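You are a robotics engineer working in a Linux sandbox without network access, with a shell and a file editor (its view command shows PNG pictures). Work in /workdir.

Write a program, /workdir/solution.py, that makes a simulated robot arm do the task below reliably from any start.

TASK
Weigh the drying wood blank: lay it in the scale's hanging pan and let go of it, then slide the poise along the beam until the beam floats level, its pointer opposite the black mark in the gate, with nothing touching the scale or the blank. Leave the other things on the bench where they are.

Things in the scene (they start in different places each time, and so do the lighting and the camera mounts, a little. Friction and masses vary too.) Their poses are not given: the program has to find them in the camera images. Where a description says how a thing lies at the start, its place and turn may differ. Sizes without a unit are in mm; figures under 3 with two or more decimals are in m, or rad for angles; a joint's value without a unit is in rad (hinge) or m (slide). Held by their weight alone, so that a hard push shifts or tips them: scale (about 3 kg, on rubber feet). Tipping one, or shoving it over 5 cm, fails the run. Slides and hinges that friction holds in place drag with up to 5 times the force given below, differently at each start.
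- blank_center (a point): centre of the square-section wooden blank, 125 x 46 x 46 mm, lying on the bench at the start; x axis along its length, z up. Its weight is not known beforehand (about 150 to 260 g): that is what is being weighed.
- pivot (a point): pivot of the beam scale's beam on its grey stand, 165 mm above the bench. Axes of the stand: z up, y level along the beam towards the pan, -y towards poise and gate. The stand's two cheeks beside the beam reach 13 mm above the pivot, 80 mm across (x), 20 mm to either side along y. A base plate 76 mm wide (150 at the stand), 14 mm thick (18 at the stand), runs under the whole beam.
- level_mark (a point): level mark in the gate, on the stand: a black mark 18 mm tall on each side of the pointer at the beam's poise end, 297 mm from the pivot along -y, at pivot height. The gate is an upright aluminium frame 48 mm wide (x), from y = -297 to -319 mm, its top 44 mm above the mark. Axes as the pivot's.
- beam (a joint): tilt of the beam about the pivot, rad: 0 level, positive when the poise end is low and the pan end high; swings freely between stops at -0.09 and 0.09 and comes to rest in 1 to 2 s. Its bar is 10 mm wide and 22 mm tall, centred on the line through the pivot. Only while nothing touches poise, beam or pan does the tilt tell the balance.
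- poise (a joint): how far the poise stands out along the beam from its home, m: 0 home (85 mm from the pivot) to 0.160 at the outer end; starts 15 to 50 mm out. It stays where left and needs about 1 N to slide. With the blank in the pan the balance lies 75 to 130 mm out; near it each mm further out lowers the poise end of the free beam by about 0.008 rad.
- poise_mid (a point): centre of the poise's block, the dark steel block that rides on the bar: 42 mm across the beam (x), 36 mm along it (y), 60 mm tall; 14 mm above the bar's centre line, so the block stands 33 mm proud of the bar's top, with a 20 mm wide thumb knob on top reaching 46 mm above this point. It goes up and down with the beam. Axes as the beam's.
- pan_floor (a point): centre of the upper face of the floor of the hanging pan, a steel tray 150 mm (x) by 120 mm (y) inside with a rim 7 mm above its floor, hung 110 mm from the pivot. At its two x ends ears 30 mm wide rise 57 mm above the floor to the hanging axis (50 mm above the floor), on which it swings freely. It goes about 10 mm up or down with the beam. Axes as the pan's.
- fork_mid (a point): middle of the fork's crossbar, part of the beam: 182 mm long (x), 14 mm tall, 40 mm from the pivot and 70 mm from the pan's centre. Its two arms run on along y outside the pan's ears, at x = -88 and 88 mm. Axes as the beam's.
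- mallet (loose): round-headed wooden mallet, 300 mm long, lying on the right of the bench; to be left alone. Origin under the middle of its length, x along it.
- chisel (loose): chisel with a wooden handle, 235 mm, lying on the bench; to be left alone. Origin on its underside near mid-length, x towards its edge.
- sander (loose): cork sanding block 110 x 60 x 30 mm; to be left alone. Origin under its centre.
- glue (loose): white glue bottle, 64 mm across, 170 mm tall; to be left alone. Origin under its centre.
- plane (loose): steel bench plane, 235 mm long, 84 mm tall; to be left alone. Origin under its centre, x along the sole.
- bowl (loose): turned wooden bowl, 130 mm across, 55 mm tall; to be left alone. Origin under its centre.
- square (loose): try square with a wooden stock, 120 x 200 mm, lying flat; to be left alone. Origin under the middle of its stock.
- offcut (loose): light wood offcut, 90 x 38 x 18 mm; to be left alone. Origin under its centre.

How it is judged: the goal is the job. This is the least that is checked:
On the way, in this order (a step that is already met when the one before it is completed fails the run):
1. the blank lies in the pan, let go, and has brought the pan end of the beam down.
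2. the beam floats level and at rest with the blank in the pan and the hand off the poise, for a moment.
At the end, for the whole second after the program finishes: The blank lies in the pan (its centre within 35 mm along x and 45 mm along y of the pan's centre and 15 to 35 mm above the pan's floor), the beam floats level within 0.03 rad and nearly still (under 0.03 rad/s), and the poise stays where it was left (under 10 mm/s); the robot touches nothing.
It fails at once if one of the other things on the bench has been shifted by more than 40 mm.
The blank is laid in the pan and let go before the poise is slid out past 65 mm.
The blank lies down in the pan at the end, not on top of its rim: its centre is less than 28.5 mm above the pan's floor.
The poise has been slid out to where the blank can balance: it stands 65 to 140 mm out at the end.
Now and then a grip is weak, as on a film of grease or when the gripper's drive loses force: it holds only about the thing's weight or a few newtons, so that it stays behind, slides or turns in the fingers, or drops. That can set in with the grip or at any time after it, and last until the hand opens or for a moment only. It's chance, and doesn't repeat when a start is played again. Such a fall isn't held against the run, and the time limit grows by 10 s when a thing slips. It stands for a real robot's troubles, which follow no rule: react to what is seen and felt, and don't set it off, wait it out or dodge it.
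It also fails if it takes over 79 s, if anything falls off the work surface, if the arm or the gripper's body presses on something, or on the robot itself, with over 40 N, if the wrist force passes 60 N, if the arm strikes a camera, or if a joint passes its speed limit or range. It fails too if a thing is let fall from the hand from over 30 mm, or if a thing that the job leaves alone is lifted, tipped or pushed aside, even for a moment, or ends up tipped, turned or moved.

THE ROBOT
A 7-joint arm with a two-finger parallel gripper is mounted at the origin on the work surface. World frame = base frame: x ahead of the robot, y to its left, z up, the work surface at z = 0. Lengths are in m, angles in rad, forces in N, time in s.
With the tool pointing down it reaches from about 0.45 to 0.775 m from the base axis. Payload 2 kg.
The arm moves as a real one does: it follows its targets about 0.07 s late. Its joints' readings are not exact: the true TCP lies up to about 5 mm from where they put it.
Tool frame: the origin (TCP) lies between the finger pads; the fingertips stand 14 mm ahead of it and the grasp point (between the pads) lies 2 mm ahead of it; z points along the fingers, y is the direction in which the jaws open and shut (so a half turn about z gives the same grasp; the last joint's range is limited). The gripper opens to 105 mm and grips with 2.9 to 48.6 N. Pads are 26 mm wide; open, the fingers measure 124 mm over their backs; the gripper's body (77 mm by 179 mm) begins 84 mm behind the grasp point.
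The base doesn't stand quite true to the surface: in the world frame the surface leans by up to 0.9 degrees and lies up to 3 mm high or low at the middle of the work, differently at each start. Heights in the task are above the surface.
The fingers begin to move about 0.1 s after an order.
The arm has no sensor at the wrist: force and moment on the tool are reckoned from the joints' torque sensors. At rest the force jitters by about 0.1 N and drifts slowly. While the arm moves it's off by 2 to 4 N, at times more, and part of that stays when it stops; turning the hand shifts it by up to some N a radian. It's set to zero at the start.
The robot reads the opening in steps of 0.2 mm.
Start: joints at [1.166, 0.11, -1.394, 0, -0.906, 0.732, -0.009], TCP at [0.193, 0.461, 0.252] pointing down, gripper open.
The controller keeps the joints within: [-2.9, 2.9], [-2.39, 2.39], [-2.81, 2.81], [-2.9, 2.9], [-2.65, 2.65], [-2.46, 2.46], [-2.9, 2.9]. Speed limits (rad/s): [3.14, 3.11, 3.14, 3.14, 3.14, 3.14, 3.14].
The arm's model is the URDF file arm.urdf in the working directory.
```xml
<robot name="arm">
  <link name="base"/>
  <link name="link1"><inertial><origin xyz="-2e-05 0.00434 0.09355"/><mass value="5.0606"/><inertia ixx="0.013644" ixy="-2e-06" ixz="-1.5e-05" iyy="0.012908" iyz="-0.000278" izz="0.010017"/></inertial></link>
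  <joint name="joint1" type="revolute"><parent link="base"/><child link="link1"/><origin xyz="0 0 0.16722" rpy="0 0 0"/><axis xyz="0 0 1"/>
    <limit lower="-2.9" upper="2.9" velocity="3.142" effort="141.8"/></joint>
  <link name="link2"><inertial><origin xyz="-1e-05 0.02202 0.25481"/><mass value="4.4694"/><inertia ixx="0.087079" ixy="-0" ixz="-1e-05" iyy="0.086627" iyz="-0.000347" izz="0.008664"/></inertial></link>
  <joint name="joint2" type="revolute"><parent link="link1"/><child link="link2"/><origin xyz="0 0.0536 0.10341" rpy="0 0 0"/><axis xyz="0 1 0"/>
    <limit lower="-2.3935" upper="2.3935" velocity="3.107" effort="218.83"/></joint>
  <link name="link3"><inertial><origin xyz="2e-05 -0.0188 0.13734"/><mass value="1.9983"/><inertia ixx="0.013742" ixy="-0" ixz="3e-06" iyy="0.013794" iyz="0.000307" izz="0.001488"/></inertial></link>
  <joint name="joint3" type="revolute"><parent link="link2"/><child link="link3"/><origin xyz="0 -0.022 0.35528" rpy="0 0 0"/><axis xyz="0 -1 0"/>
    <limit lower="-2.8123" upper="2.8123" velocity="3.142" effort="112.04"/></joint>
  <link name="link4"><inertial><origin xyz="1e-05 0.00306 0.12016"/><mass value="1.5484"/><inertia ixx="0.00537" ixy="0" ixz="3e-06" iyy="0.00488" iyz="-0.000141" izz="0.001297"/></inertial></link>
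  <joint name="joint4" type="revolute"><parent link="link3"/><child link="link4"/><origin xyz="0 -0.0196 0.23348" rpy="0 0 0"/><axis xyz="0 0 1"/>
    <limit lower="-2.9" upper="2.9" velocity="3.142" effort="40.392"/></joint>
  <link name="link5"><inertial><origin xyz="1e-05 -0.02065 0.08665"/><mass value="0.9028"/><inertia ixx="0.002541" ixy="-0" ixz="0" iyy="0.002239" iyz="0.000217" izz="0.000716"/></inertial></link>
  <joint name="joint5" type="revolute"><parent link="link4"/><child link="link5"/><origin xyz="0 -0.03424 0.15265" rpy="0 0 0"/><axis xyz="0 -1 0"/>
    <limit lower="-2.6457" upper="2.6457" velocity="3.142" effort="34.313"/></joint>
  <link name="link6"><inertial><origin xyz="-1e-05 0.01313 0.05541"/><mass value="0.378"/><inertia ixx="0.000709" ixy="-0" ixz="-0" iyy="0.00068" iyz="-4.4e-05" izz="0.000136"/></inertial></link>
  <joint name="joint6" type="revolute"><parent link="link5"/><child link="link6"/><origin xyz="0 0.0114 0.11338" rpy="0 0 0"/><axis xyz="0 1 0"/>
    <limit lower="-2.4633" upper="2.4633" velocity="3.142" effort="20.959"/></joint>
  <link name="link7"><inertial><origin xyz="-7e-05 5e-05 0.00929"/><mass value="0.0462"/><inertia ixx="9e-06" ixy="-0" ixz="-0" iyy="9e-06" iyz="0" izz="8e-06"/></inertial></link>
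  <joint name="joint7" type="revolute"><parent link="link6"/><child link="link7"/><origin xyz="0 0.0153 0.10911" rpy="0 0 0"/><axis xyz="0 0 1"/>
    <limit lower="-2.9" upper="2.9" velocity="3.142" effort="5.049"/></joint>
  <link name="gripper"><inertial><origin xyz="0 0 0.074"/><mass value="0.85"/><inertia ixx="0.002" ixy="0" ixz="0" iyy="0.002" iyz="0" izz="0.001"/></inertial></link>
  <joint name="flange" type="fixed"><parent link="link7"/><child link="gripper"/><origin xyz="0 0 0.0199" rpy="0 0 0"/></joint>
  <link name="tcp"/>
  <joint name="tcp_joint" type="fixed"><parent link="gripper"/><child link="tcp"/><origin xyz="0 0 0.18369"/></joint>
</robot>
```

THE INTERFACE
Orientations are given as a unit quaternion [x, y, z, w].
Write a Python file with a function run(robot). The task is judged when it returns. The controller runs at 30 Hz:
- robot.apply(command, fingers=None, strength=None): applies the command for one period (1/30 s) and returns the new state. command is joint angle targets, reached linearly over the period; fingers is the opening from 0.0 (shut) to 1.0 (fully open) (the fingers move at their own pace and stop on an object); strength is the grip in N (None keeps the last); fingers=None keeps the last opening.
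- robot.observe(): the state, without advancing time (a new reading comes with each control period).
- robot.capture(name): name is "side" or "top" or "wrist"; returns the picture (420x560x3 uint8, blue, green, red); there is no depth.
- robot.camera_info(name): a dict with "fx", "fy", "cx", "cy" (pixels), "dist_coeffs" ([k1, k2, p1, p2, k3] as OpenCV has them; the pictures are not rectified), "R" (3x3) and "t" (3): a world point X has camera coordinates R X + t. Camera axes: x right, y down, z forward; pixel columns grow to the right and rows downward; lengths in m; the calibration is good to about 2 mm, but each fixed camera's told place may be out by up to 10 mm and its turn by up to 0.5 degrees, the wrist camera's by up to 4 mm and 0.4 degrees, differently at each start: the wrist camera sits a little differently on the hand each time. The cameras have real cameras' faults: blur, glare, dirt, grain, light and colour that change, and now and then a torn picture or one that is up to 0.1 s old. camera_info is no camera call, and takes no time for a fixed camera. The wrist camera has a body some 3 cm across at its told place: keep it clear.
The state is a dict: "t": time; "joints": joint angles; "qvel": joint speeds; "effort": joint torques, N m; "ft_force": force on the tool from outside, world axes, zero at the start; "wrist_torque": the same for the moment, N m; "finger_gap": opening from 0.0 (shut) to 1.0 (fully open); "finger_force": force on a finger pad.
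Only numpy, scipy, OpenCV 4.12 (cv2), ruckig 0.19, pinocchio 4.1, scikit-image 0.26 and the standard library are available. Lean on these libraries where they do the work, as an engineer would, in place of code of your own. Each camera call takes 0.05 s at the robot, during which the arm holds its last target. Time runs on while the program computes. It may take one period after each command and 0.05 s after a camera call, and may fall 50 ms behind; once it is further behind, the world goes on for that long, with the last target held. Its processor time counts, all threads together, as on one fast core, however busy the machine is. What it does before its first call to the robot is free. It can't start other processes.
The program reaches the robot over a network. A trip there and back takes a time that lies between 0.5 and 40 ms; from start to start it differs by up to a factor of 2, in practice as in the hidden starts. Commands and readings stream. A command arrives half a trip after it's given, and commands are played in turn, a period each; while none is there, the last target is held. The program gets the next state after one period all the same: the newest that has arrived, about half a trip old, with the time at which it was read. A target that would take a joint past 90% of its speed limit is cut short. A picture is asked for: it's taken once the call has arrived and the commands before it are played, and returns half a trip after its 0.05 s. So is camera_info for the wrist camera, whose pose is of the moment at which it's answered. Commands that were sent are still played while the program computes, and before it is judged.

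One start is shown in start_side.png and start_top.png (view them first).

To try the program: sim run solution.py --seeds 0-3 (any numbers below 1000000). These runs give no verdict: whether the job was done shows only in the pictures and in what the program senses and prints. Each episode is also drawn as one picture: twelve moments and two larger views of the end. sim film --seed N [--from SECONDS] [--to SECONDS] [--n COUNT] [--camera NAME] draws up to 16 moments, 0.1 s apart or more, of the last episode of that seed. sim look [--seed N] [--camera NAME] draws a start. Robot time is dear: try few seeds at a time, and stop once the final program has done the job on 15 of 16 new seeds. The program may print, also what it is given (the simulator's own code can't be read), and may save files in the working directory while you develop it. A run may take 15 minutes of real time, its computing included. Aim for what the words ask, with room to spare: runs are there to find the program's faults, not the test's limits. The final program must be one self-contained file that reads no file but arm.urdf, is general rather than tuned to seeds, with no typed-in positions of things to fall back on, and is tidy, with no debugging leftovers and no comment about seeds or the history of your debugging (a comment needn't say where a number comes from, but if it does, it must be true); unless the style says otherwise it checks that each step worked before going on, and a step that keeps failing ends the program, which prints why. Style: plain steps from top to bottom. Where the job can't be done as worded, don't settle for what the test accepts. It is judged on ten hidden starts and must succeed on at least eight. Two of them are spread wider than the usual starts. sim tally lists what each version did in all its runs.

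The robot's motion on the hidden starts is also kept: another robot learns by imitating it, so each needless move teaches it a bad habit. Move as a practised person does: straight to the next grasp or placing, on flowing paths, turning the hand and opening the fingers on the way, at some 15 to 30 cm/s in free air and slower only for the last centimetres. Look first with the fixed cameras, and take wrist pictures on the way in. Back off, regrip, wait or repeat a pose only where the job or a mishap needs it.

View /workdir/start_side.png

View /workdir/start_top.png

```bash
cd /workdir; ls -la; sim --help; sim run --help; sim look --help; sim film --help; nproc; python3 --version; cat arm.urdf | head -50
```

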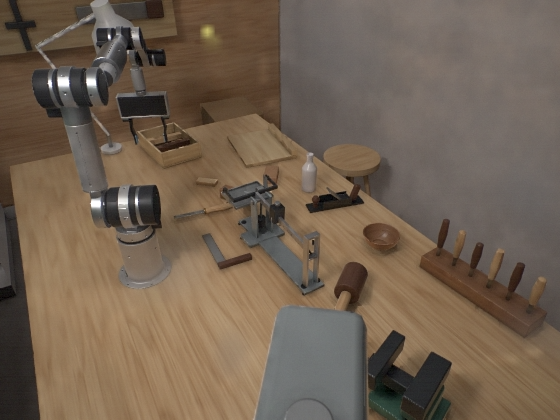

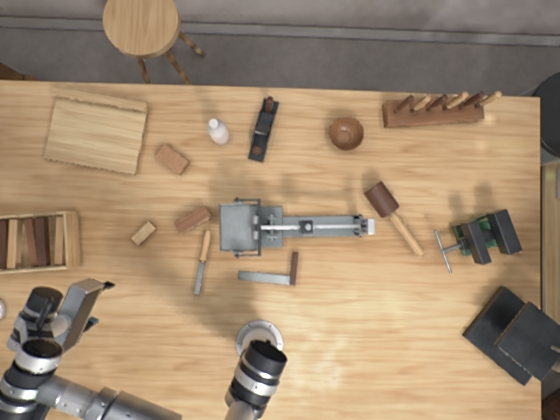

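```text
total 552
drwxr-xr-x  3 agent agent   4096 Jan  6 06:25 .
drwxr-xr-x 23 root  root    4096 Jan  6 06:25 ..
-rw-r--r--  1 agent agent   3462 Jan  1  1970 arm.urdf
drwxr-xr-x  2 agent agent   4096 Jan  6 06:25 pics
-rw-r--r--  1 agent agent 300038 Jan  1  1970 start_side.png
-rw-r--r--  1 agent agent 242317 Jan  1  1970 start_top.png
usage: sim [-h] {run,look,film,tally} ...

positional arguments:
  {run,look,film,tally}

options:
  -h, --help            show this help message and exit
usage: sim run [-h] [--seeds SEEDS] [--film] program

positional arguments:
  program

options:
  -h, --help     show this help message and exit
  --seeds SEEDS
  --film
usage: sim look [-h] [--seed SEED] [--camera CAMERA]

options:
  -h, --help       show this help message and exit
  --seed SEED
  --camera CAMERA
usage: sim film [-h] [--seed SEED] [--from START] [--to STOP] [--n N]
                [--camera CAMERA]

options:
  -h, --help       show this help message and exit
  --seed SEED
  --from START
  --to STOP
  --n N
  --camera CAMERA
4
Python 3.13.15
<robot name="arm">
  <link name="base"/>
  <link name="link1"><inertial><origin xyz="-2e-05 0.00434 0.09355"/><mass value="5.0606"/><inertia ixx="0.013644" ixy="-2e-06" ixz="-1.5e-05" iyy="0.012908" iyz="-0.000278" izz="0.010017"/></inertial></link>
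  <joint name="joint1" type="revolute"><parent link="base"/><child link="link1"/><origin xyz="0 0 0.16722" rpy="0 0 0"/><axis xyz="0 0 1"/>
    <limit lower="-2.9" upper="2.9" velocity="3.142" effort="141.8"/></joint>
  <link name="link2"><inertial><origin xyz="-1e-05 0.02202 0.25481"/><mass value="4.4694"/><inertia ixx="0.087079" ixy="-0" ixz="-1e-05" iyy="0.086627" iyz="-0.000347" izz="0.008664"/></inertial></link>
  <joint name="joint2" type="revolute"><parent link="link1"/><child link="link2"/><origin xyz="0 0.0536 0.10341" rpy="0 0 0"/><axis xyz="0 1 0"/>
    <limit lower="-2.3935" upper="2.3935" velocity="3.107" effort="218.83"/></joint>
  <link name="link3"><inertial><origin xyz="2e-05 -0.0188 0.13734"/><mass value="1.9983"/><inertia ixx="0.013742" ixy="-0" ixz="3e-06" iyy="0.013794" iyz="0.000307" izz="0.001488"/></inertial></link>
  <joint name="joint3" type="revolute"><parent link="link2"/><child link="link3"/><origin xyz="0 -0.022 0.35528" rpy="0 0 0"/><axis xyz="0 -1 0"/>
    <limit lower="-2.8123" upper="2.8123" velocity="3.142" effort="112.04"/></joint>
  <link name="link4"><inertial><origin xyz="1e-05 0.00306 0.12016"/><mass value="1.5484"/><inertia ixx="0.00537" ixy="0" ixz="3e-06" iyy="0.00488" iyz="-0.000141" izz="0.001297"/></inertial></link>
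  <joint name="joint4" type="revolute"><parent link="link3"/><child link="link4"/><origin xyz="0 -0.0196 0.23348" rpy="0 0 0"/><axis xyz="0 0 1"/>
    <limit lower="-2.9" upper="2.9" velocity="3.142" effort="40.392"/></joint>
  <link name="link5"><inertial><origin xyz="1e-05 -0.02065 0.08665"/><mass value="0.9028"/><inertia ixx="0.002541" ixy="-0" ixz="0" iyy="0.002239" iyz="0.000217" izz="0.000716"/></inertial></link>
  <joint name="joint5" type="revolute"><parent link="link4"/><child link="link5"/><origin xyz="0 -0.03424 0.15265" rpy="0 0 0"/><axis xyz="0 -1 0"/>
    <limit lower="-2.6457" upper="2.6457" velocity="3.142" effort="34.313"/></joint>
  <link name="link6"><inertial><origin xyz="-1e-05 0.01313 0.05541"/><mass value="0.378"/><inertia ixx="0.000709" ixy="-0" ixz="-0" iyy="0.00068" iyz="-4.4e-05" izz="0.000136"/></inertial></link>
  <joint name="joint6" type="revolute"><parent link="link5"/><child link="link6"/><origin xyz="0 0.0114 0.11338" rpy="0 0 0"/><axis xyz="0 1 0"/>
    <limit lower="-2.4633" upper="2.4633" velocity="3.142" effort="20.959"/></joint>
  <link name="link7"><inertial><origin xyz="-7e-05 5e-05 0.00929"/><mass value="0.0462"/><inertia ixx="9e-06" ixy="-0" ixz="-0" iyy="9e-06" iyz="0" izz="8e-06"/></inertial></link>
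  <joint name="joint7" type="revolute"><parent link="link6"/><child link="link7"/><origin xyz="0 0.0153 0.10911" rpy="0 0 0"/><axis xyz="0 0 1"/>
    <limit lower="-2.9" upper="2.9" velocity="3.142" effort="5.049"/></joint>
  <link name="gripper"><inertial><origin xyz="0 0 0.074"/><mass value="0.85"/><inertia ixx="0.002" ixy="0" ixz="0" iyy="0.002" iyz="0" izz="0.001"/></inertial></link>
  <joint name="flange" type="fixed"><parent link="link7"/><child link="gripper"/><origin xyz="0 0 0.0199" rpy="0 0 0"/></joint>
  <link name="tcp"/>
  <joint name="tcp_joint" type="fixed"><parent link="gripper"/><child link="tcp"/><origin xyz="0 0 0.18369"/></joint>
</robot>
```

```bash
cd /workdir; for s in 0 1 2; do sim look --seed $s; done; sim look --seed 0 --camera wrist; ls -la pics; sim tally
```

```text
picture: /workdir/pics/look_1.png
picture: /workdir/pics/look_2.png
picture: /workdir/pics/look_3.png
picture: /workdir/pics/look_4.png
total 1212
drwxr-xr-x 2 agent agent   4096 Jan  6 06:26 .
drwxr-xr-x 3 agent agent   4096 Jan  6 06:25 ..
-rw-r--r-- 1 agent agent 294626 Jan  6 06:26 look_1.png
-rw-r--r-- 1 agent agent 277972 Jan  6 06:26 look_2.png
-rw-r--r-- 1 agent agent 295971 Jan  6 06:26 look_3.png
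-rw-r--r-- 1 agent agent 360015 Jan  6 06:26 look_4.png
no runs yet
```

View /workdir/pics/look_1.png

View /workdir/pics/look_2.png

View /workdir/pics/look_4.png

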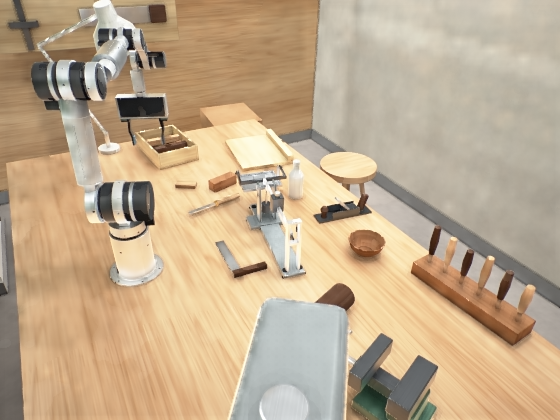

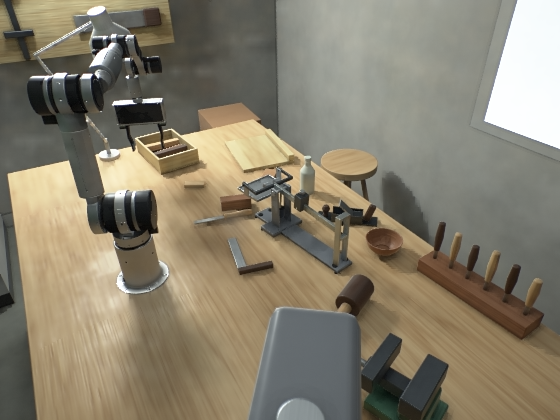

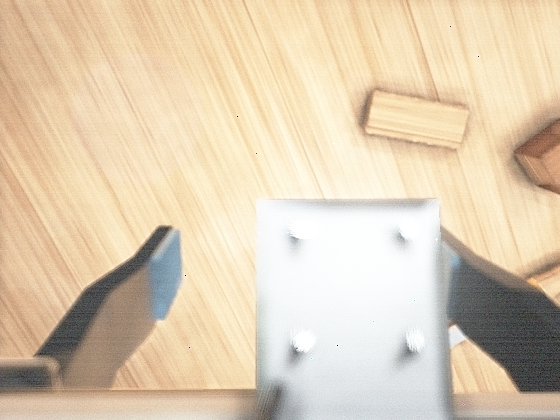

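```bash
cd /workdir; mkdir -p dev data; cat > dev/probe0.py <<'E'
import numpy as np, cv2, pickle, time
def run(robot):
    s=robot.observe(); print(s)
    d={'s':s}
    for n in ['top','side','wrist']:
        d[n]=robot.capture(n); d[n+'_i']=robot.camera_info(n); print(n,d[n+'_i'])
    pickle.dump(d,open('data/p0_%d.pkl'%int(time.time()*1000),'wb'))
E
sim run dev/probe0.py --seeds 0-1; ls data pics
for s in 0 1 2 3 4 5 6 7 8 9 10 11; do sim look --seed $s --camera top; done; for s in 1 2 3; do sim look --seed $s --camera wrist; done
```

```text
seed 0: ran (1.48 s)
  peaks (forces smoothed over 0.04 s; joint_speed as a share of its limit): {'wrist_N': 0.08, 'joint_speed': 0.0}
  printed:
    {'t': 0.0, 'joints': array([ 1.16607723e+00,  1.10658328e-01, -1.39451174e+00,  8.89157084e-05,
           -9.06101104e-01,  7.31637823e-01, -8.85352309e-03]), 'qvel': array([-0.00111442, -0.00065664, -0.00127401,  0.00046351,  0.00015816,
            0.00097437,  0.00038224]), 'effort': array([-6.63594565e-02, -3.10546282e+01,  1.76068860e+01, -5.76083664e-01,
            1.45029615e+00, -5.29917242e-03,  9.11645123e-03]), 'ft_force': array([0., 0., 0.]), 'wrist_torque': array([-0.00351403, -0.00227301, -0.00528566]), 'finger_force': 0.0, 'finger_gap': 1.0006465107434874}
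    top {'fx': 343.5075, 'fy': 343.02625, 'cx': 278.00375, 'cy': 209.66625, 'dist_coeffs': array([-0.05533,  0.06123, -0.00026,  0.00124, -0.02078]), 'R': array([[-0.01019939, -0.99992706, -0.00646821],
           [-0.99790143,  0.01059194, -0.0638792 ],
           [ 0.06394305,  0.0058031 , -0.99793668]]), 't': array([-0.05048161,  0.51350351,  1.23309858])}
    side {'fx': 437.675, 'fy': 437.675, 'cx': 276.96250000000003, 'cy': 208.625, 'dist_coeffs': array([0.069, 0.   , 0.   , 0.   , 0.   ]), 'R': array([[ 8.79424549e-01, -4.76038225e-01, -2.67724731e-04],
           [-2.57288979e-01, -4.74837752e-01, -8.41624317e-01],
           [ 4.00518220e-01,  7.40213967e-01, -5.40063365e-01]]), 't': array([-0.46781995,  0.20404492,  1.49231699])}
    wrist {'fx': 425.91499999999996, 'fy': 425.91499999999996, 'cx': 276.805, 'cy': 189.98749999999998, 'dist_coeffs': array([0., 0., 0., 0., 0.]), 'R': array([[ 9.22646916e-01, -3.85644798e-01,  8.70552611e-04],
           [-3.74759059e-01, -8.96065866e-01,  2.37952961e-01],
           [-9.09852492e-02, -2.19872813e-01, -9.71276289e-01]]), 't': array([0.00917915, 0.45354388, 0.53932874])}
seed 1: ran (1.51 s)
  peaks (forces smoothed over 0.04 s; joint_speed as a share of its limit): {'wrist_N': 0.01, 'joint_speed': 0.0}
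  printed:
    {'t': 0.0, 'joints': array([ 1.16611395e+00,  1.10676182e-01, -1.39455167e+00,  6.31011053e-05,
           -9.06098871e-01,  7.31723343e-01, -8.91272086e-03]), 'qvel': array([-1.19495066e-03, -2.64070121e-05,  1.65321655e-03,  7.46472381e-04,
            1.38465199e-03,  2.16470992e-03,  4.39169198e-04]), 'effort': array([-2.71852911e-01, -2.10723101e+01,  2.05570262e+01, -5.91345092e-01,
            1.50561722e+00, -2.67544630e-02,  9.05825336e-03]), 'ft_force': array([0., 0., 0.]), 'wrist_torque': array([ 0.00521595, -0.01193385,  0.00353075]), 'finger_force': 0.0, 'finger_gap': 1.0006465107434874}
    top {'fx': 343.5075, 'fy': 343.02625, 'cx': 278.00375, 'cy': 209.66625, 'dist_coeffs': array([-0.05533,  0.06123, -0.00026,  0.00124, -0.02078]), 'R': array([[-0.02006397, -0.99979169, -0.0037447 ],
           [-0.99786775,  0.02025775, -0.06204495],
           [ 0.06210789,  0.00249185, -0.99806633]]), 't': array([-0.02604428,  0.50542651,  1.25033036])}
    side {'fx': 437.675, 'fy': 437.675, 'cx': 276.96250000000003, 'cy': 208.625, 'dist_coeffs': array([0.069, 0.   , 0.   , 0.   , 0.   ]), 'R': array([[ 0.86809801, -0.49520275, -0.03435243],
           [-0.30281188, -0.47345547, -0.82713051],
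           [ 0.39333295,  0.72843267, -0.56095903]]), 't': array([-0.45751624,  0.22518521,  1.49301074])}
    wrist {'fx': 425.91499999999996, 'fy': 425.91499999999996, 'cx': 276.805, 'cy': 189.98749999999998, 'dist_coeffs': array([0., 0., 0., 0., 0.]), 'R': array([[ 9.22649624e-01, -3.85638327e-01,  8.67044065e-04],
           [-3.74751865e-01, -8.96068483e-01,  2.37954437e-01],
           [-9.09874202e-02, -2.19873499e-01, -9.71275931e-01]]), 't': array([0.00917952, 0.45353787, 0.53933535])}
2 run
data:
p0_1799216827608.pkl
p0_1799216827768.pkl

pics:
look_1.png
look_2.png
look_3.png
look_4.png
picture: /workdir/pics/look_5.png
picture: /workdir/pics/look_6.png
picture: /workdir/pics/look_7.png
picture: /workdir/pics/look_8.png
picture: /workdir/pics/look_9.png
picture: /workdir/pics/look_10.png
picture: /workdir/pics/look_11.png
picture: /workdir/pics/look_12.png
picture: /workdir/pics/look_13.png
picture: /workdir/pics/look_14.png
picture: /workdir/pics/look_15.png
picture: /workdir/pics/look_16.png
picture: /workdir/pics/look_17.png
picture: /workdir/pics/look_18.png
picture: /workdir/pics/look_19.png
```

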